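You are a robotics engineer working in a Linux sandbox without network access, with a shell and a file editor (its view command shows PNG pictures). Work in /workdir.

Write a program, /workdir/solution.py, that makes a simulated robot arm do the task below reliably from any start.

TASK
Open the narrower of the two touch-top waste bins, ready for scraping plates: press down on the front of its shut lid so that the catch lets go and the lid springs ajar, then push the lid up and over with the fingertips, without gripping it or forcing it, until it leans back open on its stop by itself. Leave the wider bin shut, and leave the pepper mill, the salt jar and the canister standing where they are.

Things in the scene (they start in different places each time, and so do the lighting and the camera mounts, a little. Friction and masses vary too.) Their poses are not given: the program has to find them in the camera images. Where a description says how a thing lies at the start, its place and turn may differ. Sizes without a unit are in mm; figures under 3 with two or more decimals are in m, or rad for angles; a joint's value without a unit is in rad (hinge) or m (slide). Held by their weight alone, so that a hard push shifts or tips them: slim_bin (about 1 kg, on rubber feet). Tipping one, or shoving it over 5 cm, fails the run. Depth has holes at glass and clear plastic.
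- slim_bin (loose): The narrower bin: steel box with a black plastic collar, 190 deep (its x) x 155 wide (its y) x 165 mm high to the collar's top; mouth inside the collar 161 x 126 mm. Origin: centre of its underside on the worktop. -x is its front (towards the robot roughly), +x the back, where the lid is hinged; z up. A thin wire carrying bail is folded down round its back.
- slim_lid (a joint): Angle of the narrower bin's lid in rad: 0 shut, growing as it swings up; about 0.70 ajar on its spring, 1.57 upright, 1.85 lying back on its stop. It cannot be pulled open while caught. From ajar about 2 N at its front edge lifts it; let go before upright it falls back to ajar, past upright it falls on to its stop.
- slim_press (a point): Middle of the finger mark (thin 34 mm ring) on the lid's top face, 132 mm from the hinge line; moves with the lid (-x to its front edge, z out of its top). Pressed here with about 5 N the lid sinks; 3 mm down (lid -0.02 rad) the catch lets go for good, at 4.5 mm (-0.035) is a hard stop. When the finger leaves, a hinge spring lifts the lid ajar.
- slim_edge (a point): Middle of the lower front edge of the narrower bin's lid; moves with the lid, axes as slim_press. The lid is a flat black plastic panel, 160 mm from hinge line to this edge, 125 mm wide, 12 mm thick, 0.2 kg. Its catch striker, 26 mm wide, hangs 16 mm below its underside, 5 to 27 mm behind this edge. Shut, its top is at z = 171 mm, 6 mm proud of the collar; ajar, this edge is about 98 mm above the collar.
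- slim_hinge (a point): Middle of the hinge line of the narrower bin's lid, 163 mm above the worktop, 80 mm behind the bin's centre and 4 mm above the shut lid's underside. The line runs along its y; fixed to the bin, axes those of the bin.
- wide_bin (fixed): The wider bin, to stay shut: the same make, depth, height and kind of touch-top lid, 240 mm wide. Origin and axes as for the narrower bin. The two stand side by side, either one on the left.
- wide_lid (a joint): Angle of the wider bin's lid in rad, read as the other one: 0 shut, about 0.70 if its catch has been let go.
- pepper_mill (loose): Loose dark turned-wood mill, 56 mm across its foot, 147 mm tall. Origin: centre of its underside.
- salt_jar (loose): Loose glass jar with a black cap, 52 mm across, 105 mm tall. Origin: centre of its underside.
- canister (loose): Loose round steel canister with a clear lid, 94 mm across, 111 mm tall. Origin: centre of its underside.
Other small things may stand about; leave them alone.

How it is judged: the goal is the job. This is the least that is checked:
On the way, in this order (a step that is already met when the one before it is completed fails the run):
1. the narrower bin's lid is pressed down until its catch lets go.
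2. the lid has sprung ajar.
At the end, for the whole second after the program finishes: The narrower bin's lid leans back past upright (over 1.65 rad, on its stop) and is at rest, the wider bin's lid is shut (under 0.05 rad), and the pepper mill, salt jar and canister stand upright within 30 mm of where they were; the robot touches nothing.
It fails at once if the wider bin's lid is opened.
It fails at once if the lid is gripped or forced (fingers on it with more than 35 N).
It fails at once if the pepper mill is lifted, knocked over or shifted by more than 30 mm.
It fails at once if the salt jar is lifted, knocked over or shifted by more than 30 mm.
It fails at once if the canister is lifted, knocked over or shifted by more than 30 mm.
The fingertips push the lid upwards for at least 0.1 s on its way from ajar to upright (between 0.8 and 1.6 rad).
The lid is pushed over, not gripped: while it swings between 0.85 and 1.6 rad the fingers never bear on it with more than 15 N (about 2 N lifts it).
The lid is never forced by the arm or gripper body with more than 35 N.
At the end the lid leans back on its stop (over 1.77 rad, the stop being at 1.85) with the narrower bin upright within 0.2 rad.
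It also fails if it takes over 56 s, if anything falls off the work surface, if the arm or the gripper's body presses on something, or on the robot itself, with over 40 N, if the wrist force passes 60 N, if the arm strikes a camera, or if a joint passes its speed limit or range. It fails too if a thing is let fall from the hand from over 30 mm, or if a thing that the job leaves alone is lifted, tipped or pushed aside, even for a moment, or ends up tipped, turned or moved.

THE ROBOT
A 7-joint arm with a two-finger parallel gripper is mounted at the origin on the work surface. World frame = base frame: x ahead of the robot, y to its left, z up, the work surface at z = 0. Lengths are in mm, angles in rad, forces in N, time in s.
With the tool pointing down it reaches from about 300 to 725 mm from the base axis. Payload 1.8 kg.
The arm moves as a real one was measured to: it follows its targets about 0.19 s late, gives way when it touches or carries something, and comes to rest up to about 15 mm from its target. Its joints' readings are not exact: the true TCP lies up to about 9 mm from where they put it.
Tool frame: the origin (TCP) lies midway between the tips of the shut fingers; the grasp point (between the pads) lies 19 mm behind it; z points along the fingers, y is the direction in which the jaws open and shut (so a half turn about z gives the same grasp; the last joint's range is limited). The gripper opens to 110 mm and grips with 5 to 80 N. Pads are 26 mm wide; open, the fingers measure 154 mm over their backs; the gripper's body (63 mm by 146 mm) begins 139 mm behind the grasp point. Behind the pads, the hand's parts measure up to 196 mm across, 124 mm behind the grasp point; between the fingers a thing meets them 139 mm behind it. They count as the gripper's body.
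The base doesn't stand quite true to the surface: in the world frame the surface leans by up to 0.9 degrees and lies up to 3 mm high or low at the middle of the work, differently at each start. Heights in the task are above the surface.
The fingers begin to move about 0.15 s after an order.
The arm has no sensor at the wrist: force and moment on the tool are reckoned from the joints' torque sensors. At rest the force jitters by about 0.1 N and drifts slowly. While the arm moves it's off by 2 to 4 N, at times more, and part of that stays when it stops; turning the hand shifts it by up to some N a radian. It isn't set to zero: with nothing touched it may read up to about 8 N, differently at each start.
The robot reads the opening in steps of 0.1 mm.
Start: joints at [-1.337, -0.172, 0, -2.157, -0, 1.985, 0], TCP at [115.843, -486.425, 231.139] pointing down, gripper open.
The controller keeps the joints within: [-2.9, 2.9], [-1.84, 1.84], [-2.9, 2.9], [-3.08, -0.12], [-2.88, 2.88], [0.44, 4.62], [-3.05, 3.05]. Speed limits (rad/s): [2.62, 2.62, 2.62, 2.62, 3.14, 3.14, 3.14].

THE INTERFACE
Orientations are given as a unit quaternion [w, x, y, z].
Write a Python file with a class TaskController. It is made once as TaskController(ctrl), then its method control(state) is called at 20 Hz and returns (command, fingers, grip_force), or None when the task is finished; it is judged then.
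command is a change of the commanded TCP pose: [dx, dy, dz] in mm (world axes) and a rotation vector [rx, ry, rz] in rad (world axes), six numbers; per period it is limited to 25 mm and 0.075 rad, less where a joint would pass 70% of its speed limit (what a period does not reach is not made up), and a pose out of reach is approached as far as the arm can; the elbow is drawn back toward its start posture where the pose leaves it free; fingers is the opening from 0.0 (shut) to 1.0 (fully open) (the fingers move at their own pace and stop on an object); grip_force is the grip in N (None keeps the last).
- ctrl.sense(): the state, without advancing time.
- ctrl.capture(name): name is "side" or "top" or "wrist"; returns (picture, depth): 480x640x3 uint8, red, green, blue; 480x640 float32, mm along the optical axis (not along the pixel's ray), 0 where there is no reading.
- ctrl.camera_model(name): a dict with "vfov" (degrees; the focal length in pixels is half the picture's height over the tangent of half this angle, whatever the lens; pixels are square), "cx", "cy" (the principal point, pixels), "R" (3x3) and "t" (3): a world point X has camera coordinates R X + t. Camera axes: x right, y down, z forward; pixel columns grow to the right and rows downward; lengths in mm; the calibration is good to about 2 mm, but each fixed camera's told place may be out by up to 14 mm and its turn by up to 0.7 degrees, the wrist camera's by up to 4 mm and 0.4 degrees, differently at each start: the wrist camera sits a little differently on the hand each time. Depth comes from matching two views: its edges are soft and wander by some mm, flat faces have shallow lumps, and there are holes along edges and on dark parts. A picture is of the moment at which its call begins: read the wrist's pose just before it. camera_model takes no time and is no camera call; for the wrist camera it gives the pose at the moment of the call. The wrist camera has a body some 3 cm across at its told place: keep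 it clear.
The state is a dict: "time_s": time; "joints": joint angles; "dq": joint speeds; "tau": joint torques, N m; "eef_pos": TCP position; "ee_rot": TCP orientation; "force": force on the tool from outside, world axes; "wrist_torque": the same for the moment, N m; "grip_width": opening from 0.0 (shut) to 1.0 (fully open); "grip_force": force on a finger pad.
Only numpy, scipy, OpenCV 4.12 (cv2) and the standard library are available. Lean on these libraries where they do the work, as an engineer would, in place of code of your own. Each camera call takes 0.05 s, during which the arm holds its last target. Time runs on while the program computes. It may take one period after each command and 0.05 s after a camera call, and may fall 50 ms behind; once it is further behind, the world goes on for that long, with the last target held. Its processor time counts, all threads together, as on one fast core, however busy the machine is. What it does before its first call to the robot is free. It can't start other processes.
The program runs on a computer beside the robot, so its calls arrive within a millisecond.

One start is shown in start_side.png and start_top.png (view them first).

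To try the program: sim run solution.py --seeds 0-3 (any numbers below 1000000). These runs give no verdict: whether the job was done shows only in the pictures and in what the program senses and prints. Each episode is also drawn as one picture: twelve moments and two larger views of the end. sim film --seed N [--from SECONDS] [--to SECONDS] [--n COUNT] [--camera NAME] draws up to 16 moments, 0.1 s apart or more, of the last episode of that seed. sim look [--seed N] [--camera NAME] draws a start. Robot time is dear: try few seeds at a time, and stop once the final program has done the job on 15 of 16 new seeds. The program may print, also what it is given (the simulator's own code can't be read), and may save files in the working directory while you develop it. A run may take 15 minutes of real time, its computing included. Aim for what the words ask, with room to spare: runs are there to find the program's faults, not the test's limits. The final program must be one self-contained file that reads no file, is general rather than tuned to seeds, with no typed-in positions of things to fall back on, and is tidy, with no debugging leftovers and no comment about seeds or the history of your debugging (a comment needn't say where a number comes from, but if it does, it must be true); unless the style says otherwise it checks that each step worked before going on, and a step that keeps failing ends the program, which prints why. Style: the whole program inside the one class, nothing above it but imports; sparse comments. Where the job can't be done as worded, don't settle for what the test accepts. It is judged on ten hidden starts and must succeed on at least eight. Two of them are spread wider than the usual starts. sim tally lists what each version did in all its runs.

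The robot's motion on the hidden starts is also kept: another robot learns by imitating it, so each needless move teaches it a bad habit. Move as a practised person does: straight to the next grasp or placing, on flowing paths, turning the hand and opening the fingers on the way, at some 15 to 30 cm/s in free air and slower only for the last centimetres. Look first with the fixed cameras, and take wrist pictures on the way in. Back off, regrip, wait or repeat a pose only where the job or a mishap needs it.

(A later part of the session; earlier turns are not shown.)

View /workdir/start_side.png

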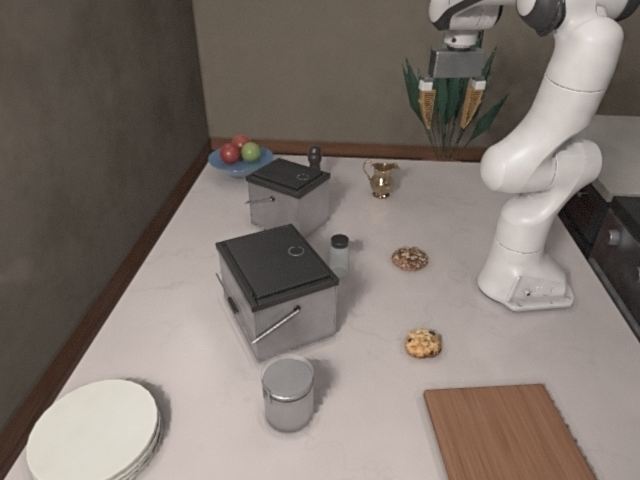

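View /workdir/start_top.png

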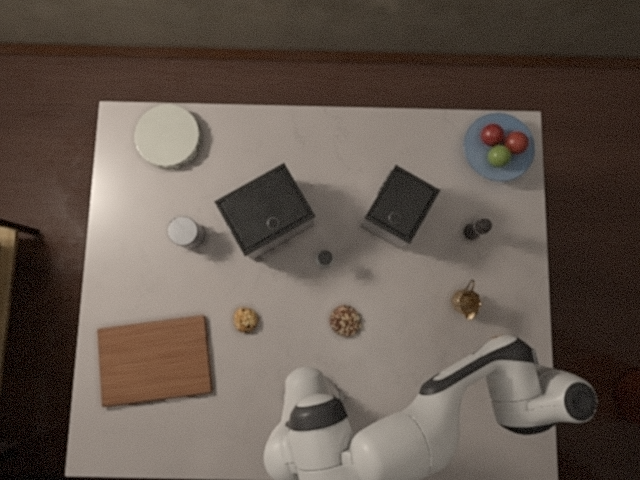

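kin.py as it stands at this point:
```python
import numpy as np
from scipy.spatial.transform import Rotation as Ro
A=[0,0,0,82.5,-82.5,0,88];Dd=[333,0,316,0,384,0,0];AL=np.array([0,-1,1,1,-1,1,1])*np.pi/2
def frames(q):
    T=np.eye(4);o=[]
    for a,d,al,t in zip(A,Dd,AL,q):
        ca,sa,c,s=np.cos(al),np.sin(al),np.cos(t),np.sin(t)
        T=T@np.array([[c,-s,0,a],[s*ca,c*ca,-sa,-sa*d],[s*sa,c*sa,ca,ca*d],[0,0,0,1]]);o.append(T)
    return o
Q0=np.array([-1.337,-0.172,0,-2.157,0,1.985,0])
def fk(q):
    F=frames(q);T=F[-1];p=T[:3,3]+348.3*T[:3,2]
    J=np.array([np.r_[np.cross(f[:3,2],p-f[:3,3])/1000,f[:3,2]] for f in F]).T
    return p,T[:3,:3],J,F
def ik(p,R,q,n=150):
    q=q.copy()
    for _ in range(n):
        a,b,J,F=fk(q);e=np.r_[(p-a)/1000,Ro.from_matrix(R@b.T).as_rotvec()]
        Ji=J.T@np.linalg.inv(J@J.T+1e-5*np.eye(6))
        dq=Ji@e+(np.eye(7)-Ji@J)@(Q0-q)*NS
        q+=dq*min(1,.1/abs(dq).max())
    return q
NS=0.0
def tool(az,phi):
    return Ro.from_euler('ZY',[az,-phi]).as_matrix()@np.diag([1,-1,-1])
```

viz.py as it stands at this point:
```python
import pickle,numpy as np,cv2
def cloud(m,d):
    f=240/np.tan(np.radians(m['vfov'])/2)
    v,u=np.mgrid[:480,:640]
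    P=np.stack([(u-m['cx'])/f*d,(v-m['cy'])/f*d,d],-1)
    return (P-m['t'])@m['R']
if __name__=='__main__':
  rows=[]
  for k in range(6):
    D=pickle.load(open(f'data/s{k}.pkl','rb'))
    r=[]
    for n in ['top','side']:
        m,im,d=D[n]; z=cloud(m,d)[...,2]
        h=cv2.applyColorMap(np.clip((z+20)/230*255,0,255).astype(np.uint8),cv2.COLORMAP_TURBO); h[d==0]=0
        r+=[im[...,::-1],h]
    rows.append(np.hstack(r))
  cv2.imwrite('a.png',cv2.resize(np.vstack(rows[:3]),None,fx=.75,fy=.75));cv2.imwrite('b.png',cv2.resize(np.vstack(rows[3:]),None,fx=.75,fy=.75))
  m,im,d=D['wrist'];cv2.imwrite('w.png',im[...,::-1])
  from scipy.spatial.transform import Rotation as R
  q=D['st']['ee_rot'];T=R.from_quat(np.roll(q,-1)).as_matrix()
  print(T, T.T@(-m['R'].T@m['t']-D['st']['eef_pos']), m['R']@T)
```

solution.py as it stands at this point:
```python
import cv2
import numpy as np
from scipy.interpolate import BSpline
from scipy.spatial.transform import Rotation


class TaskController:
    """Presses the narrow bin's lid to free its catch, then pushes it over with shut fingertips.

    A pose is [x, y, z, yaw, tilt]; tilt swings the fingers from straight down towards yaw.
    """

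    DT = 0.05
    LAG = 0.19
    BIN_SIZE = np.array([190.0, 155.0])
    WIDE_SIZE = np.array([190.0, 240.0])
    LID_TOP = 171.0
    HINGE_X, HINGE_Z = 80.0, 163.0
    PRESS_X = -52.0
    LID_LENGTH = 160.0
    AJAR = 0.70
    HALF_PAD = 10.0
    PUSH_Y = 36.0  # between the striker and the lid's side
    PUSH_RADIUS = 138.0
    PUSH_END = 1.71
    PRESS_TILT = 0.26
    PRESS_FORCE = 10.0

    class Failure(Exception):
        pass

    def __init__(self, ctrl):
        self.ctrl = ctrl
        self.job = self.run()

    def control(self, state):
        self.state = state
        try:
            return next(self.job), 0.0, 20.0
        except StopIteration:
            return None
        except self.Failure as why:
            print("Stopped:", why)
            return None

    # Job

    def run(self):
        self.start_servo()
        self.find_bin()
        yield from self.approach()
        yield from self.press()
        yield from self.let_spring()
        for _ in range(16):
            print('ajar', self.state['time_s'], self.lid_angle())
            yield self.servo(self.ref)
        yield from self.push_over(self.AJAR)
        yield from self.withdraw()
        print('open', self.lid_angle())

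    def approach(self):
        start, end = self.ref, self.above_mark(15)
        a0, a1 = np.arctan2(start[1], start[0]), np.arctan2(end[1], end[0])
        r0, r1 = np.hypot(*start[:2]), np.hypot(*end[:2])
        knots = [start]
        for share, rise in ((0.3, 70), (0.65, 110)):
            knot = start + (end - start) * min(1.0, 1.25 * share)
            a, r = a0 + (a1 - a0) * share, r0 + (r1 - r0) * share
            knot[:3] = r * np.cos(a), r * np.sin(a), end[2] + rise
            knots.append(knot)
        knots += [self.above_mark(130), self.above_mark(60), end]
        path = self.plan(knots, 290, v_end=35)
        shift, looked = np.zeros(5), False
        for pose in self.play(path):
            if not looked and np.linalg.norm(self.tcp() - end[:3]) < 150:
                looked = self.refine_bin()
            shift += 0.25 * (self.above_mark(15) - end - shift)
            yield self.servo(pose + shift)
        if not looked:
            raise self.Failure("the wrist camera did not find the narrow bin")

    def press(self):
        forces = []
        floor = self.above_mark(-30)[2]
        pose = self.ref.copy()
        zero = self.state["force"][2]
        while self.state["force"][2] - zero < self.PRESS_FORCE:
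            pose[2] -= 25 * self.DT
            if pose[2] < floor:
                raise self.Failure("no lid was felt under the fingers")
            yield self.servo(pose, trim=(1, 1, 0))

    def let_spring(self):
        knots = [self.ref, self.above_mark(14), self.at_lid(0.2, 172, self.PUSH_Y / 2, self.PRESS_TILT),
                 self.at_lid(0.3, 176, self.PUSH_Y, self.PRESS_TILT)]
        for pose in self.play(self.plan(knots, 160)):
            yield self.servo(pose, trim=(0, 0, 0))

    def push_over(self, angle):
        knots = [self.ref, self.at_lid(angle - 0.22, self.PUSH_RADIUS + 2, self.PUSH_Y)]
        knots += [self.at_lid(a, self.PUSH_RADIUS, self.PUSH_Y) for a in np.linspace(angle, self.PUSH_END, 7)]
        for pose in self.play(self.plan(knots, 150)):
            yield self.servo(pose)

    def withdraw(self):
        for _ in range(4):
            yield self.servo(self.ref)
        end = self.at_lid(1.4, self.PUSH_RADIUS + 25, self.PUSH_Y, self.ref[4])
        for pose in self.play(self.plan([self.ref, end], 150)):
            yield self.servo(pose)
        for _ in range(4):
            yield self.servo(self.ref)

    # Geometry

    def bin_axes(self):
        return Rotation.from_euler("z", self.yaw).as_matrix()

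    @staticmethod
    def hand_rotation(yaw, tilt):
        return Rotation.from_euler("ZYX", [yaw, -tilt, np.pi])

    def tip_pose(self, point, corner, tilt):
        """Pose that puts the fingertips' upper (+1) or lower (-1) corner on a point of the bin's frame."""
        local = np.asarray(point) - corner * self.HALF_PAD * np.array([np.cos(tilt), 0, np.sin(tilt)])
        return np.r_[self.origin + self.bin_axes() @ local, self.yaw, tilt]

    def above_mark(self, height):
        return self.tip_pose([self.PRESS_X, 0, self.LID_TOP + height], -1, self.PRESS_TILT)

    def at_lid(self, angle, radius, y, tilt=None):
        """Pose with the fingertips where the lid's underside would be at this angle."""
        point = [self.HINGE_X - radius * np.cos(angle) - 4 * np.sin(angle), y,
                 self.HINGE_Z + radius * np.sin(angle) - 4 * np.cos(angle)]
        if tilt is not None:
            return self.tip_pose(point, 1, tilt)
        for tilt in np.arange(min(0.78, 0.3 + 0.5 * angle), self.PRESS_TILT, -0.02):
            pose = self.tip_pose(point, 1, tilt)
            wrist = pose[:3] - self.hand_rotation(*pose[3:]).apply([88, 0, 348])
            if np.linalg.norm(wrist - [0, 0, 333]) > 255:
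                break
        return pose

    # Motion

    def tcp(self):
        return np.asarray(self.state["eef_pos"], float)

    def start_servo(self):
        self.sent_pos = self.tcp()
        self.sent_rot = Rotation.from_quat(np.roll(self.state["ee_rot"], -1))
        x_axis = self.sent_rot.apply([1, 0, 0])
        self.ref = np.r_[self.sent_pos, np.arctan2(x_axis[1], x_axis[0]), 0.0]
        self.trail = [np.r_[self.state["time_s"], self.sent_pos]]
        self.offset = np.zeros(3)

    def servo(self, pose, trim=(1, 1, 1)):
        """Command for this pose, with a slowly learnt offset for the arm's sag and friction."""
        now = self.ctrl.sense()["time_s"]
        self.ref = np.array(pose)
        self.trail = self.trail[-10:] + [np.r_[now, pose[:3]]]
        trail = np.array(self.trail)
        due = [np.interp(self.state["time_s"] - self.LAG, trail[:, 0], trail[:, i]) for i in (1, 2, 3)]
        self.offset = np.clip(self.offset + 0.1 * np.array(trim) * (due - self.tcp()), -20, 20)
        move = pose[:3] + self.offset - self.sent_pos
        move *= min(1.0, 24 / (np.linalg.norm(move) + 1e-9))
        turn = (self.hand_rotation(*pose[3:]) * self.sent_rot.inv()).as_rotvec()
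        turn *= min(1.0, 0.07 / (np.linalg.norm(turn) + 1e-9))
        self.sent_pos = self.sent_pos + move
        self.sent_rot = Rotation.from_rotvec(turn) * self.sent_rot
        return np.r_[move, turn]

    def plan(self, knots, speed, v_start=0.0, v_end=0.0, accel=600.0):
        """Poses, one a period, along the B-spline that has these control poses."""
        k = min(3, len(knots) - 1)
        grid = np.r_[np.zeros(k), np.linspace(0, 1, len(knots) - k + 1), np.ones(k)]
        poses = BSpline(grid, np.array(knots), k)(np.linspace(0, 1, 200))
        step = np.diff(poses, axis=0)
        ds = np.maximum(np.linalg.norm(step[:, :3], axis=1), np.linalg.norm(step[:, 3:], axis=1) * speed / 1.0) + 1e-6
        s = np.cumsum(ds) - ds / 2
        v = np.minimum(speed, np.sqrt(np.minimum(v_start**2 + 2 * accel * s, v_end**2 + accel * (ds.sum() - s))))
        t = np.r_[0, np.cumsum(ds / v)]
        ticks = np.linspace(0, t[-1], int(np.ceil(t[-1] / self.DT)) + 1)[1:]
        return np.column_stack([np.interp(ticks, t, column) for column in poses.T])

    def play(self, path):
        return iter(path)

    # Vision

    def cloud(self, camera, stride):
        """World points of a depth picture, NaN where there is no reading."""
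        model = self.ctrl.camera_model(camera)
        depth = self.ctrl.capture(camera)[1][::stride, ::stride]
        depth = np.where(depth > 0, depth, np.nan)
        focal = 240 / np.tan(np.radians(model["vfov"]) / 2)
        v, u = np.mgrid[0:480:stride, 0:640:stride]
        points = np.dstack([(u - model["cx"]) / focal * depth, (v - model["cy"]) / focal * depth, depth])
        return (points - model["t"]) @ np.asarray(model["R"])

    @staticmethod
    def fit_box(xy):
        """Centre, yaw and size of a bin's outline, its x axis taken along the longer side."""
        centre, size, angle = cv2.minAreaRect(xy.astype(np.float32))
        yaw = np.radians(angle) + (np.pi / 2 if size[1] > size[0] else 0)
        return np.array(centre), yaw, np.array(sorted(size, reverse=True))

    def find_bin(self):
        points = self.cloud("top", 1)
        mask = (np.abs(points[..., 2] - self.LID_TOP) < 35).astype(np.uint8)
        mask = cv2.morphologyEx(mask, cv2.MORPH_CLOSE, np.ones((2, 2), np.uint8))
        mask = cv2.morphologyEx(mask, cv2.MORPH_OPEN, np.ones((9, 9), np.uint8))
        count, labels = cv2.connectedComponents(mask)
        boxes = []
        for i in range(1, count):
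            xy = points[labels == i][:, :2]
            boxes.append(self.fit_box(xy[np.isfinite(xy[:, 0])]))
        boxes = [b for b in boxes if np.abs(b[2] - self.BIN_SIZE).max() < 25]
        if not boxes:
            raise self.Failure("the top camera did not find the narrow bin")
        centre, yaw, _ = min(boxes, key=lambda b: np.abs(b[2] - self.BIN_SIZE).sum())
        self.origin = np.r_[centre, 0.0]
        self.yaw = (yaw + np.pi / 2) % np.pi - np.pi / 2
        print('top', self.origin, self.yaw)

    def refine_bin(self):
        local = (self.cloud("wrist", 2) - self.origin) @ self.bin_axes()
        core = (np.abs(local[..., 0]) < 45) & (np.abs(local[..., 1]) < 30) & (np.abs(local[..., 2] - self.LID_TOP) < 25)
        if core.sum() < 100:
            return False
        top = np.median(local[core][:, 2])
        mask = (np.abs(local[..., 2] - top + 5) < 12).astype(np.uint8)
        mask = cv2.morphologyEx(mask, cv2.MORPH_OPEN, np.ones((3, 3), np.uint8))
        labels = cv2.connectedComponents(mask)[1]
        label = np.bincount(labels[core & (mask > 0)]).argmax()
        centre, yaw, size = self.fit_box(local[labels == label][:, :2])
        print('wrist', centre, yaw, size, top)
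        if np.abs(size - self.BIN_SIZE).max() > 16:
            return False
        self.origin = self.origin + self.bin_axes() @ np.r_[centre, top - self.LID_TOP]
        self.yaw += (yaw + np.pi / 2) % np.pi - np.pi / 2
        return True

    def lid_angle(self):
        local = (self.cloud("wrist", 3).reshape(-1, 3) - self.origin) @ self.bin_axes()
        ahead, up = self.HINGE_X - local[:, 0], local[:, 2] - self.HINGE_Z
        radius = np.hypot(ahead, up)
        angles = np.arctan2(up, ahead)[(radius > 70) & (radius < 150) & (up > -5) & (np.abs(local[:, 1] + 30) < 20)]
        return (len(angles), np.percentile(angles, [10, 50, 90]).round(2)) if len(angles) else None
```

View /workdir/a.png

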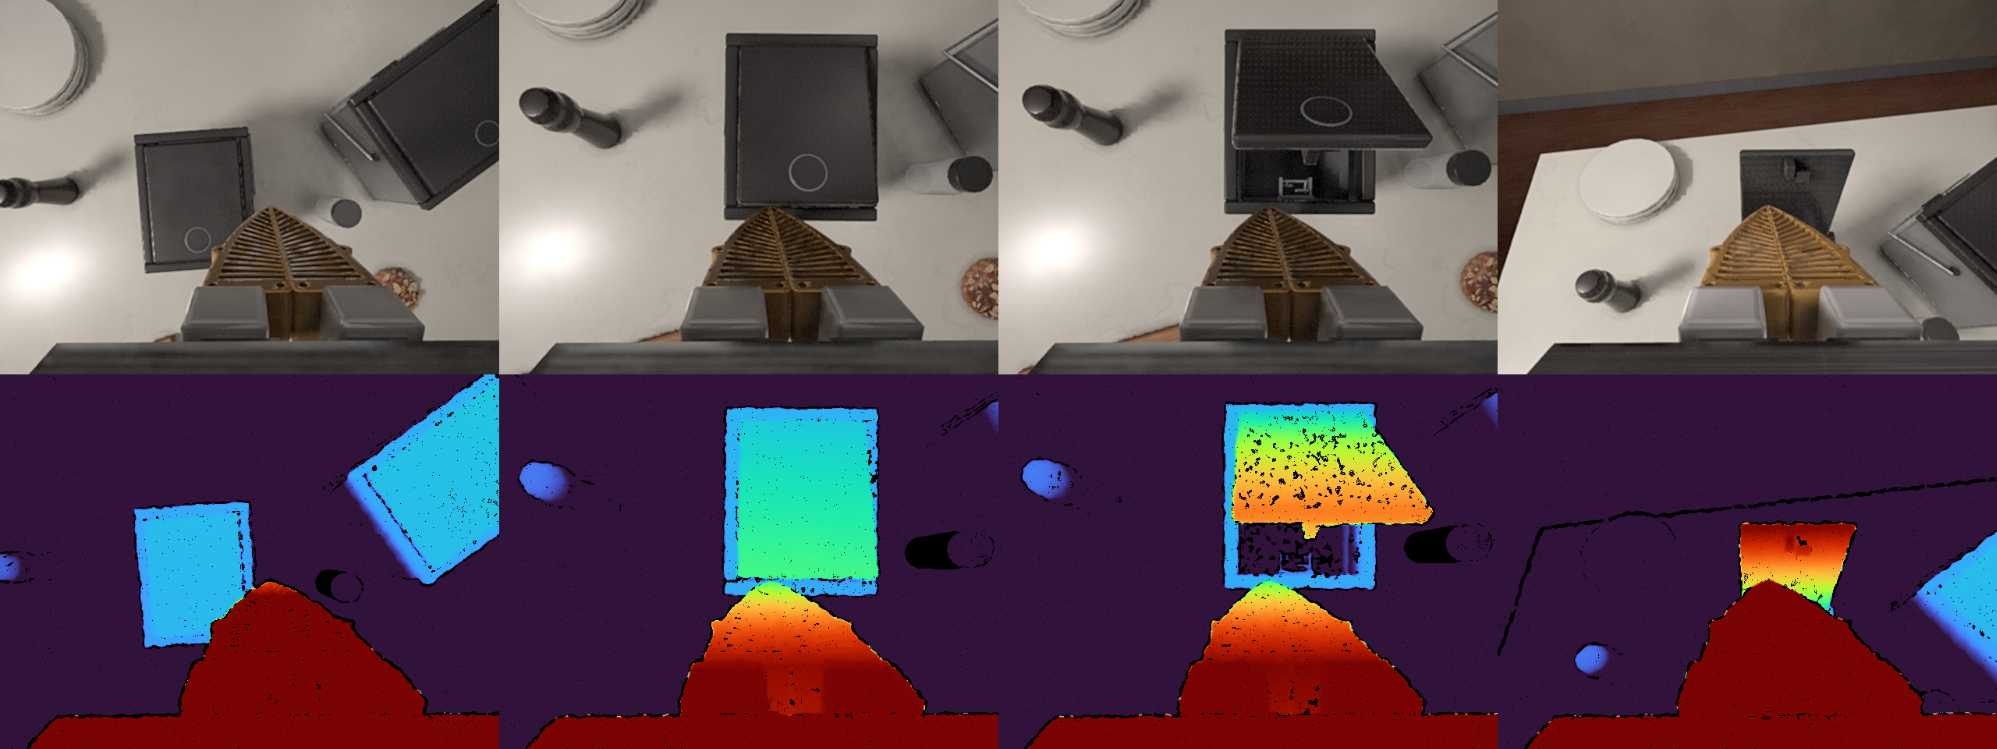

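```bash
cd /workdir; cat > fit.py <<'E'
import pickle,sys,numpy as np
from scipy.optimize import least_squares
np.set_printoptions(precision=2,suppress=True,linewidth=200)
D=pickle.load(open(sys.argv[1],'rb'));L=D['log']
t=np.array([l['st']['time_s'] for l in L]);X=np.array([l['st']['eef_pos'] for l in L]);S=np.array([l['sent'] for l in L])
k=np.round(t/.05).astype(int);U=np.zeros((k[-1]+1,3));U[:]=X[0]
for i in range(len(L)-1): U[k[i+1]-1:]=S[i]
ok=np.array([l['ph'] not in('press',) for l in L])&~((t>4.4)&(t<5.5))
def sim(p):
    a=b=c=X[0].copy();o=[]
    for u in U:
        o.append(c);a=a+p[0]*(u-a);b=b+p[1]*(a-b);c=c+p[2]*(b-c)
    return np.array(o)[k]
for f,p0 in [(lambda p:[p[0]]*3,[.4]),(lambda p:[p[0],p[0],1],[.4]),(lambda p:p,[.3,.5,.7])]:
    r=least_squares(lambda p:(sim(f(p))-X)[ok].ravel(),p0);print(r.x,np.sqrt(np.mean(r.fun**2)))
    if len(p0)==1 and f([0])[2]==0: E=X-sim(f(r.x))
for i in range(0,len(L),3): print('%.2f'%t[i],L[i]['ph'],E[i])
E
python3 fit.py log/110_15333.pkl
```

```text
[0.44] 5.4560646612404495
[0.34] 5.630888488897983
[0.44 0.44 0.44] 5.4560646624749225
0.00 approach [0. 0. 0.]
0.20 approach [-2.05 -1.25 -0.29]
0.35 approach [-4.32 -4.7  -1.35]
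0.50 approach [-4.3  -9.74 -2.23]
0.65 approach [ -0.53 -11.58  -2.34]
0.80 approach [ 6.17 -8.97 -1.08]
0.95 approach [10.02 -4.85  0.58]
1.10 approach [ 9.66 -1.67  1.63]
1.25 approach [ 7.37 -0.15  1.92]
1.40 approach [ 5.98 -0.22  1.71]
1.55 approach [ 5.65 -0.38  1.24]
1.70 approach [ 5.9  -0.18  0.9 ]
1.85 approach [6.2  0.32 0.83]
2.00 approach [6.3  0.98 0.95]
2.15 approach [6.08 1.62 1.17]
2.30 approach [5.62 2.14 1.41]
2.45 approach [4.99 2.5  1.48]
2.60 approach [4.09 2.54 1.  ]
2.75 approach [ 2.86  2.18 -0.1 ]
2.90 approach [ 1.1   1.63 -1.17]
3.05 approach [-1.57  0.95 -0.29]
3.25 approach [-5.5   5.04  0.55]
3.40 approach [-5.34  5.27  5.5 ]
3.55 approach [-2.83  7.17  8.28]
3.70 approach [-1.    5.11  4.17]
3.85 approach [-0.53  2.01 -1.57]
4.00 press [-0.89 -0.28 -4.29]
4.15 press [-1.   -1.09 -2.65]
4.30 press [-0.68 -0.86  0.72]
4.45 press [-0.43 -0.35  2.91]
4.60 press [-0.15  0.08  5.33]
4.75 press [-0.01  0.3   8.92]
4.90 press [ 0.1   0.52 11.54]
5.05 press [ 0.16  0.81 12.58]
5.20 let_spring [ 0.4   1.04 15.31]
5.35 let_spring [ 1.84  0.73 13.26]
5.50 let_spring [ 8.23 -0.5   5.46]
5.65 let_spring [12.88  2.79 -1.44]
5.80 let_spring [10.94  7.13 -2.32]
5.95 let_spring [ 7.63  8.69 -0.49]
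6.15  [ 5.21  7.46 -0.67]
6.45  [ 6.55  4.44 -4.88]
6.75  [ 6.08  4.66 -5.9 ]
7.05  [ 5.24  5.27 -5.63]
7.35  [ 4.96  5.56 -5.69]
7.65 push_over [ 5.    5.57 -5.81]
7.80 push_over [ 3.74  5.37 -6.14]
7.95 push_over [ 2.03  2.92 -4.77]
8.10 push_over [ 5.93  6.16 -1.7 ]
8.25 push_over [ 5.63  9.45 -3.35]
8.40 push_over [ 2.65  9.11 -5.98]
8.55 push_over [ 0.33  7.98 -5.59]
8.70 push_over [-2.68  4.15 -6.06]
8.85 push_over [-7.38  0.52 -4.24]
9.00 push_over [-10.36  -0.47   0.39]
9.15 push_over [-9.84 -1.58  4.03]
9.30 push_over [-6.45 -4.05  4.9 ]
9.45 withdraw [-3.17 -5.6   2.48]
9.60 withdraw [-1.92 -5.84 -2.56]
9.75 withdraw [-0.27 -5.99 -5.35]
9.90 withdraw [ 5.75 -1.42 -7.01]
10.05 withdraw [13.34  7.82 -5.54]
10.20 withdraw [14.03 12.99 -2.33]
10.35 withdraw [11.21 13.63  1.69]
10.50  [ 9.22 10.59  4.06]
```

```bash
cd /workdir; cat > solution.py <<'E'
import cv2
import numpy as np
from scipy.interpolate import BSpline
from scipy.spatial.transform import Rotation


class TaskController:
    """Presses the narrow bin's lid to free its catch, then pushes it over with shut fingertips.

    A pose is [x, y, z, yaw, tilt]; tilt swings the fingers from straight down towards yaw.
    """

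    DT = 0.05

    BIN_SIZE = np.array([190.0, 155.0])
    LID_TOP, LID_TRAVEL = 171.0, 4.5
    HINGE_X, HINGE_Z = 80.0, 163.0
    MARK_X = -52.0
    AJAR = 0.70

    HALF_TIP = 9.0
    SHOULDER = np.array([0.0, 0.0, 333.0])
    WRIST_TO_TCP = np.array([88.0, 0.0, 348.0])
    MIN_WRIST_REACH = 255.0  # any closer to the shoulder and the elbow nears its limit

    PRESS_TILT, PUSH_TILT = 0.26, 0.78
    PUSH_Y = 36.0  # between the striker and the lid's side
    PUSH_RADIUS, CLEAR_RADIUS = 137.0, 180.0

    class Failure(Exception):
        pass

    def __init__(self, ctrl):
        self.ctrl = ctrl
        self.job = self.run()

    def control(self, state):
        self.state = state
        try:
            return next(self.job), 0.0, 20.0
        except StopIteration:
            return None
        except self.Failure as why:
            print("Stopped:", why)
            return None

    # The job

    def run(self):
        self.start_servo()
        if not any(self.find_bin() for _ in range(3)):
            raise self.Failure("the top camera did not find the narrow bin")
        yield from self.approach()
        yield from self.free_catch()
        yield from self.open_lid()
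        print("The lid leans back on its stop.")

    def approach(self):
        start, end = self.ref, self.above_mark(12)
        knots = [start]
        for share, rise in ((0.3, 60), (0.65, 115)):
            knot = start + (end - start) * share
            knot[:2] *= max(1.0, 400 / np.hypot(*knot[:2]))
            knot[2] = end[2] + rise
            knot[3:] = (start + (end - start) * 1.3 * share)[3:]
            knots.append(knot)
        knots += [self.above_mark(135), self.above_mark(60), end]
        shift, seen = np.zeros(5), False
        for pose in self.plan(knots, 280, end_speed=40):
            if not seen and np.linalg.norm(self.tcp() - end[:3]) < 170:
                seen = self.refine_bin()
            shift += 0.2 * (self.above_mark(12) - end - shift)
            yield self.servo(pose + shift)
        if not seen:
            raise self.Failure("the wrist camera did not find the narrow bin")

    def free_catch(self):
        for force in (10, 15, 20):
            yield from self.press(force)
            yield from self.follow([self.above_mark(30), self.in_front(self.CLEAR_RADIUS)], 170)
            angle = yield from self.await_lid(0.5)
            if 0.12 < angle < 0.5:
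                yield from self.follow([self.in_front(self.CLEAR_RADIUS + 20)], 120)
                angle = yield from self.await_lid(0.5)
            if angle >= 0.5:
                return
            if not angle <= 0.12:
                raise self.Failure(f"the lid is neither shut nor ajar ({angle:.2f} rad)")
            yield from self.follow([self.above_mark(45), self.above_mark(12)], 120, end_speed=40)
        raise self.Failure("the catch did not let go")

    def press(self, force):
        """Sinks the fingertips on to the finger mark until the lid's hard stop pushes back."""
        pose, rest = self.ref.copy(), []
        while len(rest) < 4 or self.state["force"][2] - np.mean(rest) < force:
            if len(rest) < 4:
                rest.append(self.state["force"][2])
            mark = self.above_mark(0)
            if self.tcp()[2] < mark[2] - 20 or pose[2] < mark[2] - 55:
                raise self.Failure("no lid was felt under the fingers")
            pose[:2] = mark[:2]
            pose[2] -= 40 * self.DT
            yield self.servo(pose, correct=(1, 1, 0))
        self.origin[2] += np.clip(self.tcp()[2] - self.above_mark(-self.LID_TRAVEL)[2], -6, 6)
        # The target has sunk into the lid: take it back to where the fingers are.
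        self.ref[2] = self.expected[:, 2] = self.tcp()[2]

    def open_lid(self):
        for end in (1.73, 1.78, 1.82):
            yield from self.push_over(end)
            yield from self.follow([self.at_lid(1.42, self.CLEAR_RADIUS, self.ref[4])], 170)
            if (yield from self.await_lid(1.72, still=True)) >= 1.72:
                return
            way_back = [self.at_lid(a, self.CLEAR_RADIUS + 25, self.PRESS_TILT) for a in (1.2, 0.9, 0.6)]
            yield from self.follow(way_back + [self.in_front(self.CLEAR_RADIUS)], 170)
            if (yield from self.await_lid(0.5)) < 0.5:
                yield from self.follow([self.above_mark(45), self.above_mark(12)], 120, end_speed=40)
                yield from self.free_catch()
        raise self.Failure("the lid did not stay open")

    def push_over(self, end):
        angles = np.r_[self.AJAR - 0.22, np.linspace(self.AJAR, end, 7)]
        yield from self.follow([self.at_lid(a, self.PUSH_RADIUS) for a in angles], 160)
        for _ in range(15):
            if (self.ref[:3] - self.tcp()) @ self.bin_axes()[:, 0] < 10:
                break
            yield self.servo(self.ref)

    def await_lid(self, least, still=False):
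        """Watches until the lid is open by at least this angle; returns the last angle seen."""
        angle = np.nan
        for _ in range(12):
            before, angle = angle, self.lid_angle()
            if angle >= least and (not still or abs(angle - before) < 0.015):
                break
            yield self.servo(self.ref)
        return angle

    # Poses

    def bin_axes(self):
        return Rotation.from_euler("z", self.yaw).as_matrix()

    @staticmethod
    def hand_rotation(yaw, tilt):
        return Rotation.from_euler("ZYX", [yaw, -tilt, np.pi])

    def tip_pose(self, point, corner, tilt):
        """Pose that puts the fingertips' upper (+1) or lower (-1) corner on a point of the bin's frame."""
        local = np.asarray(point) - corner * self.HALF_TIP * np.array([np.cos(tilt), 0, np.sin(tilt)])
        return np.r_[self.origin + self.bin_axes() @ local, self.yaw, tilt]

    def above_mark(self, height):
        return self.tip_pose([self.MARK_X, 0, self.LID_TOP + height], -1, self.PRESS_TILT)

    def in_front(self, radius):
        return self.at_lid(0.3, radius, self.PRESS_TILT)

    def at_lid(self, angle, radius, tilt=None):
        """Fingertips on the underside of a lid at this angle, by default tilted as far as the elbow allows."""
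        point = [self.HINGE_X - radius * np.cos(angle) - 4 * np.sin(angle), self.PUSH_Y,
                 self.HINGE_Z + radius * np.sin(angle) - 4 * np.cos(angle)]
        if tilt is not None:
            return self.tip_pose(point, 1, tilt)
        for tilt in np.arange(min(self.PUSH_TILT, 0.3 + 0.5 * angle), self.PRESS_TILT, -0.02):
            pose = self.tip_pose(point, 1, tilt)
            wrist = pose[:3] - self.hand_rotation(*pose[3:]).apply(self.WRIST_TO_TCP)
            if np.linalg.norm(wrist - self.SHOULDER) > self.MIN_WRIST_REACH:
                break
        return pose

    # Motion

    def tcp(self):
        return np.array(self.state["eef_pos"], float)

    def start_servo(self):
        self.sent_pos = self.tcp()
        self.sent_rot = Rotation.from_quat(np.roll(self.state["ee_rot"], -1))
        x_axis = self.sent_rot.apply([1, 0, 0])
        self.ref = np.r_[self.sent_pos, np.arctan2(x_axis[1], x_axis[0]), 0.0]
        self.expected = np.tile(self.sent_pos, (3, 1))
        self.clock = self.state["time_s"]
        self.sag = np.zeros(3)

    def servo(self, pose, correct=(1, 1, 1)):
        """Command for this pose, corrected by how far the arm strays from a model of its lag."""
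        while self.clock < self.state["time_s"] - self.DT / 2:
            self.clock += self.DT
            lead = self.ref[:3]
            for stage in self.expected:
                stage += 0.44 * (lead - stage)
                lead = stage
        error = np.array(correct) * (self.expected[-1] - self.tcp())
        self.sag = np.clip(self.sag + 0.04 * error, -20, 20)
        self.ref = np.array(pose)
        move = pose[:3] + self.sag + 0.5 * error - self.sent_pos
        move *= min(1.0, 24 / (np.linalg.norm(move) + 1e-9))
        turn = (self.hand_rotation(*pose[3:]) * self.sent_rot.inv()).as_rotvec()
        turn *= min(1.0, 0.07 / (np.linalg.norm(turn) + 1e-9))
        self.sent_pos = self.sent_pos + move
        self.sent_rot = Rotation.from_rotvec(turn) * self.sent_rot
        return np.r_[move, turn]

    def follow(self, knots, speed, end_speed=0.0):
        for pose in self.plan([self.ref] + knots, speed, end_speed):
            yield self.servo(pose)

    def plan(self, knots, speed, end_speed=0.0, speed_up=600.0, slow_down=350.0, turn_rate=1.0):
        """Poses, one a period, along the B-spline that has these control poses."""
        k = min(3, len(knots) - 1)
        grid = np.r_[np.zeros(k), np.linspace(0, 1, len(knots) - k + 1), np.ones(k)]
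        poses = BSpline(grid, np.array(knots), k)(np.linspace(0, 1, 200))
        step = np.diff(poses, axis=0)
        turning = np.linalg.norm(step[:, 3:], axis=1) * speed / turn_rate
        ds = np.maximum(np.linalg.norm(step[:, :3], axis=1), turning) + 1e-6
        s = np.cumsum(ds) - ds / 2
        v = np.sqrt(np.minimum(2 * speed_up * s, end_speed**2 + 2 * slow_down * (ds.sum() - s)))
        t = np.r_[0, np.cumsum(ds / np.minimum(v, speed))]
        ticks = np.linspace(0, t[-1], int(np.ceil(t[-1] / self.DT)) + 1)[1:]
        return np.column_stack([np.interp(ticks, t, column) for column in poses.T])

    # Vision

    def cloud(self, camera, stride):
        """World points of a depth picture, NaN where there is no reading."""
        model = self.ctrl.camera_model(camera)
        depth = self.ctrl.capture(camera)[1][::stride, ::stride]
        depth = np.where(depth > 0, depth, np.nan)
        focal = 240 / np.tan(np.radians(model["vfov"]) / 2)
        v, u = np.mgrid[0:480:stride, 0:640:stride]
        points = np.dstack([(u - model["cx"]) / focal * depth, (v - model["cy"]) / focal * depth, depth])
        return (points - model["t"]) @ np.asarray(model["R"])

    @staticmethod
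    def flat_tops(mask, width):
        """The mask's separate patches that are at least this many pixels wide."""
        mask = cv2.medianBlur(mask.astype(np.uint8), 5)
        filled = np.zeros_like(mask)
        cv2.drawContours(filled, cv2.findContours(mask, cv2.RETR_EXTERNAL, cv2.CHAIN_APPROX_SIMPLE)[0], -1, 1, -1)
        disc = cv2.getStructuringElement(cv2.MORPH_ELLIPSE, (width, width))
        count, labels = cv2.connectedComponents(cv2.erode(filled, disc))
        return [cv2.dilate((labels == i).astype(np.uint8), disc) > 0 for i in range(1, count)]

    def fit_bin(self, points):
        """Centre and yaw of an outline, and how far its size is from the narrow bin's."""
        centre, size, angle = cv2.minAreaRect(points[:, :2].astype(np.float32))
        yaw = np.radians(angle) + (np.pi / 2 if size[1] > size[0] else 0)
        misfit = np.abs([max(size), min(size)] - self.BIN_SIZE).max()
        return np.array(centre), (yaw + np.pi / 2) % np.pi - np.pi / 2, misfit

    def find_bin(self):
        points = self.cloud("top", 1)
        worktop = points[::6, ::6].reshape(-1, 3)
        plane = np.zeros(3)
        for margin in (40, 12, 6):
            near = worktop[np.abs(worktop[:, 2] - worktop[:, :2] @ plane[:2] - plane[2]) < margin]
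            plane = np.linalg.lstsq(np.c_[near[:, :2], np.ones(len(near))], near[:, 2], rcond=None)[0]
        height = points[..., 2] - points[..., :2] @ plane[:2] - plane[2]
        level = np.abs(height - self.LID_TOP) < 18
        fits = [self.fit_bin(points[patch & level]) for patch in self.flat_tops(level, 17)]
        centre, yaw, misfit = min(fits, key=lambda fit: fit[2], default=(None, None, np.inf))
        if misfit > 25:
            return False
        self.origin, self.yaw = np.r_[centre, 0.0], yaw
        return True

    def refine_bin(self):
        local = (self.cloud("wrist", 2) - self.origin) @ self.bin_axes()
        middle = (np.abs(local - [0, 0, self.LID_TOP]) < [45, 30, 30]).all(axis=2)
        if middle.sum() < 100:
            return False
        top = np.median(local[middle][:, 2])
        level = np.abs(local[..., 2] - top + 3) < 12
        for patch in self.flat_tops(level, 7):
            if (patch & middle).sum() < middle.sum() / 2 or patch.sum() > patch[2:-2, 2:-2].sum():
                continue
            centre, yaw, misfit = self.fit_bin(local[patch & level])
            if misfit < 12:
                self.origin = self.origin + self.bin_axes() @ np.r_[centre, top - self.LID_TOP]
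                self.yaw += yaw
                return True
        return False

    def lid_angle(self):
        """The lid's angle from a strip of it that the fingers leave in view; NaN if unseen."""
        local = (self.cloud("wrist", 3).reshape(-1, 3) - self.origin) @ self.bin_axes()
        ahead, up = self.HINGE_X - local[:, 0], local[:, 2] - self.HINGE_Z
        radius = np.hypot(ahead, up)
        strip = (radius > 70) & (radius < 150) & (up > -8) & (np.abs(local[:, 1] + self.PUSH_Y) < 20)
        if strip.sum() < 25:
            return np.nan
        angle = np.median(np.arctan2(up, ahead)[strip])
        face = 8 if angle < 1.2 else -4  # the top face is seen while it is low, the underside once it is up
        return angle - face / np.median(radius[strip])
E
cat > off.py <<'E'
import pickle,glob,numpy as np,time
from solution import TaskController as T
np.set_printoptions(precision=2,suppress=True,linewidth=200)
class C:
    def camera_model(s,n): return s.m
    def capture(s,n): return s.im,s.d
c=C();t=T(c)
fb=t.fit_bin
def spy(p):
    r=fb(p);print('   fit',r[0],round(r[1],3),round(r[2],1));return r
t.fit_bin=spy
for k in range(6):
    c.m,c.im,c.d=pickle.load(open(f'data/s{k}.pkl','rb'))['top'];a=time.time();print(t.find_bin(),time.time()-a)
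for f in glob.glob('log/*'):
    P=pickle.load(open(f,'rb'))['pics']
    for i,(n,st,c.m,c.im,c.d) in enumerate(P):
        a=time.time();r=t.find_bin() if i==0 else t.refine_bin() if i==1 else t.lid_angle()
        if i<7 or i==len(P)-1: print(n,r,round(time.time()-a,3))
D=pickle.load(open(f,'rb'));print(np.array([l['st']['joints'] for l in D['log'][::20]]))
from viz import cloud
from scipy.spatial.transform import Rotation as Ro
n,st,m,im,d=P[1];X=(cloud(m,d)[d>0]-st['eef_pos'])@Ro.from_quat(np.roll(st['ee_rot'],-1)).as_matrix()
for z in range(4,-60,-6):
    s=X[(abs(X[:,2]-z)<2)&(abs(X[:,1])<40)&(abs(X[:,0])<30)]
    if len(s):print(z,np.median(s[:,0]).round(1),np.percentile(s[:,1],[2,98]))
E
python3 off.py
cat > lim.py <<'E'
import numpy as np,kin
from kin import *
from solution import TaskController as T
np.set_printoptions(precision=2,suppress=True,linewidth=200)
lo=np.array([-2.9,-1.84,-2.9,-3.08,-2.88,.44,-3.05]);hi=np.array([2.9,1.84,2.9,-.12,2.88,4.62,3.05]);vm=np.array([2.62]*4+[3.14]*3)
for r in [440,500,700]:
 for az in [-35,-10,10,35]:
  for yaw in [-50,0,50]:
    t=T(None);q=Q0.copy();o=np.array([r*np.cos(np.radians(az)),r*np.sin(np.radians(az)),0])
    def fb(): t.origin=o.copy();t.yaw=np.radians(yaw);return True
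    t.find_bin=fb;t.refine_bin=lambda:True;t.lid_angle=lambda:1.85
    import builtins;pr=print;builtins.print=lambda *a:None
    Q=[q];k=0;p,R,_,_=fk(q);ex=np.tile(p,(3,1));tl=[]
    while 1:
        zc=ex[-1].copy()
        c=t.control(dict(time_s=k*.05,eef_pos=zc,ee_rot=np.roll(Ro.from_matrix(R).as_quat(),1),force=[0,0,max(0,171-zc[2])*2]));k+=1
        if c is None:break
        p=p+c[0][:3];R=Ro.from_rotvec(c[0][3:]).as_matrix()@R;q=ik(p,R,q,4);Q.append(q)
        l=p
        for s in ex: s+=.44*(l-s);l=s
    builtins.print=pr
    Q=np.array(Q);print(r,az,yaw,k*.05,'margin',np.minimum(Q-lo,hi-Q).min(0),'v %.2f'%(abs(np.diff(Q,axis=0))/.05/vm).max(),'tilt %.2f'%t.at_lid(.7,137)[4])
E
python3 lim.py
```

```text
   fit [ 559.29 -158.43] -1.107 43.2
   fit [506.97 213.88] -0.103 12.5
True 0.1569523811340332
   fit [ 587.66 -120.89] 1.005 39.4
   fit [550.2  169.68] -0.15 15.8
True 0.032570600509643555
   fit [603.93 204.77] 1.195 39.7
   fit [ 475.   -162.74] -0.138 12.1
True 0.027210712432861328
   fit [577.36 173.46] 1.152 46.0
   fit [ 543.13 -267.97] 0.219 12.2
True 0.032251596450805664
   fit [645.62  72.8 ] 1.11 38.8
   fit [ 526.06 -263.44] -0.456 13.0
True 0.050566911697387695
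   fit [ 569.04 -250.79] 1.413 45.8
   fit [538.66 190.  ] -0.091 14.3
True 0.03923463821411133
   fit [ 559.29 -158.43] -1.107 43.2
   fit [506.97 213.88] -0.103 12.5
top True 0.04
   fit [-5.65 -2.9 ] -0.022 2.0
wrist True 0.014
wrist 0.19885668852766583 0.004
wrist 0.37629413219126884 0.004
wrist 0.5489916334754674 0.004
wrist 0.6840978079494293 0.004
wrist 0.7036489448401241 0.004
wrist 1.8224946719960833 0.004
[[-1.34 -0.17  0.   -2.16 -0.    1.99  0.  ]
 [-1.12 -0.32  0.18 -2.25  0.05  1.99  0.04]
 [-0.72 -0.46  0.35 -2.3   0.14  2.01  0.09]
 [-0.29 -0.5   0.54 -2.3   0.16  2.07  0.36]
 [-0.07 -0.33  0.58 -2.45  0.05  2.36  0.59]
 [ 0.07 -0.3   0.45 -2.48 -0.04  2.41  0.66]
 [ 0.27 -0.39  0.38 -2.49 -0.05  2.32  0.79]
 [ 0.36 -0.41  0.3  -2.48 -0.09  2.29  0.82]
 [ 0.14 -0.48  0.44 -2.55 -0.6   2.63  1.19]
 [ 0.07 -0.24  0.42 -2.34 -0.75  2.63  1.21]]
4 3.0 [-22.71  23.03]
-2 7.6 [-21.1   33.06]
-8 9.5 [-27.79  17.57]
-14 9.8 [-30.3   19.03]
-20 9.4 [-24.61  28.09]
-26 9.7 [-21.23  28.42]
-32 10.1 [-22.92  25.6 ]
-38 10.4 [-21.61  27.26]
-44 10.5 [-24.81  25.12]
-50 10.5 [-22.86  25.09]
-56 10.6 [-25.96  30.25]
440 -35 -50 6.300000000000001 margin [1.56 0.81 2.28 0.15 2.53 1.55 2.82] v 0.28 tilt 0.53
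440 -35 0 6.5 margin [1.56 0.81 2.7  0.09 2.17 1.51 1.88] v 0.25 tilt 0.65
440 -35 50 7.25 margin [1.56 1.41 2.57 0.63 2.18 1.18 0.87] v 0.28 tilt 0.65
440 -10 -50 6.9 margin [1.56 0.69 1.88 0.31 2.38 1.48 2.33] v 0.27 tilt 0.65
440 -10 0 6.800000000000001 margin [1.56 0.75 2.5  0.17 2.04 1.51 2.34] v 0.28 tilt 0.43
440 -10 50 7.3500000000000005 margin [1.56 1.16 2.69 0.39 2.02 1.41 1.22] v 0.25 tilt 0.65
440 10 -50 7.4 margin [1.56 0.61 1.7  0.48 2.23 1.38 2.09] v 0.26 tilt 0.65
440 10 0 7.300000000000001 margin [1.56 0.68 2.09 0.21 1.99 1.47 2.69] v 0.27 tilt 0.49
440 10 50 7.5 margin [1.56 0.9  2.55 0.17 1.86 1.42 1.53] v 0.23 tilt 0.65
440 35 -50 7.95 margin [1.56 0.47 1.6  0.45 2.04 1.18 1.86] v 0.26 tilt 0.65
440 35 0 7.8500000000000005 margin [1.56 0.35 1.75 0.3  1.88 1.35 2.75] v 0.26 tilt 0.65
440 35 50 7.8500000000000005 margin [1.56 0.66 2.2  0.2  1.61 1.39 1.96] v 0.26 tilt 0.43
500 -35 -50 6.3500000000000005 margin [1.56 1.   2.2  0.17 2.59 1.55 2.73] v 0.34 tilt 0.65
500 -35 0 6.5 margin [1.56 1.08 2.71 0.23 2.05 1.55 1.75] v 0.24 tilt 0.65
500 -35 50 7.25 margin [1.56 1.49 2.71 0.8  2.12 1.18 0.88] v 0.28 tilt 0.65
500 -10 -50 7.0 margin [1.56 0.91 1.78 0.43 2.49 1.52 2.25] v 0.24 tilt 0.65
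500 -10 0 6.9 margin [1.56 1.01 2.45 0.21 2.07 1.54 2.33] v 0.26 tilt 0.55
500 -10 50 7.4 margin [1.56 1.29 2.73 0.53 1.96 1.44 1.18] v 0.26 tilt 0.65
500 10 -50 7.5 margin [1.56 0.78 1.62 0.51 2.35 1.43 2.02] v 0.25 tilt 0.65
500 10 0 7.4 margin [1.56 0.88 2.02 0.21 2.05 1.5  2.74] v 0.33 tilt 0.63
500 10 50 7.550000000000001 margin [1.56 1.13 2.51 0.31 1.83 1.46 1.48] v 0.26 tilt 0.65
500 35 -50 8.1 margin [1.56 0.58 1.5  0.46 2.09 1.22 1.8 ] v 0.24 tilt 0.65
500 35 0 8.0 margin [1.56 0.58 1.66 0.43 1.99 1.4  2.74] v 0.24 tilt 0.65
500 35 50 7.9 margin [1.56 0.91 2.13 0.25 1.65 1.43 1.93] v 0.24 tilt 0.57
700 -35 -50 6.65 margin [1.56 1.59 2.35 0.78 2.02 1.55 1.97] v 0.39 tilt 0.65
700 -35 0 6.65 margin [1.56 1.62 2.65 0.82 1.88 1.55 1.59] v 0.42 tilt 0.65
700 -35 50 7.300000000000001 margin [1.56 1.32 2.56 0.91 2.21 1.18 1.12] v 0.43 tilt 0.65
700 -10 -50 7.4 margin [1.56 1.4  2.03 0.73 1.77 1.55 1.45] v 0.34 tilt 0.65
700 -10 0 7.300000000000001 margin [1.56 1.43 2.35 0.68 2.16 1.55 2.31] v 0.37 tilt 0.65
700 -10 50 7.550000000000001 margin [1.56 1.49 2.47 0.78 2.04 1.46 1.3 ] v 0.33 tilt 0.65
700 10 -50 8.0 margin [1.56 1.17 1.31 0.58 1.65 1.29 1.19] v 2.55 tilt 0.65
700 10 0 7.8500000000000005 margin [0.88 1.19 0.68 0.58 2.23 1.55 2.3 ] v 1.41 tilt 0.65
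700 10 50 7.800000000000001 margin [1.56 1.27 2.36 0.62 1.88 1.55 1.51] v 0.41 tilt 0.65
700 35 -50 8.6 margin [1.19 0.66 0.99 0.49 2.2  1.1  1.61] v 0.41 tilt 0.65
700 35 0 8.5 margin [1.56 0.91 1.06 0.46 2.33 1.43 2.49] v 0.53 tilt 0.65
700 35 50 8.4 margin [1.56 0.99 1.88 0.47 1.89 1.46 2.  ] v 0.47 tilt 0.65
```

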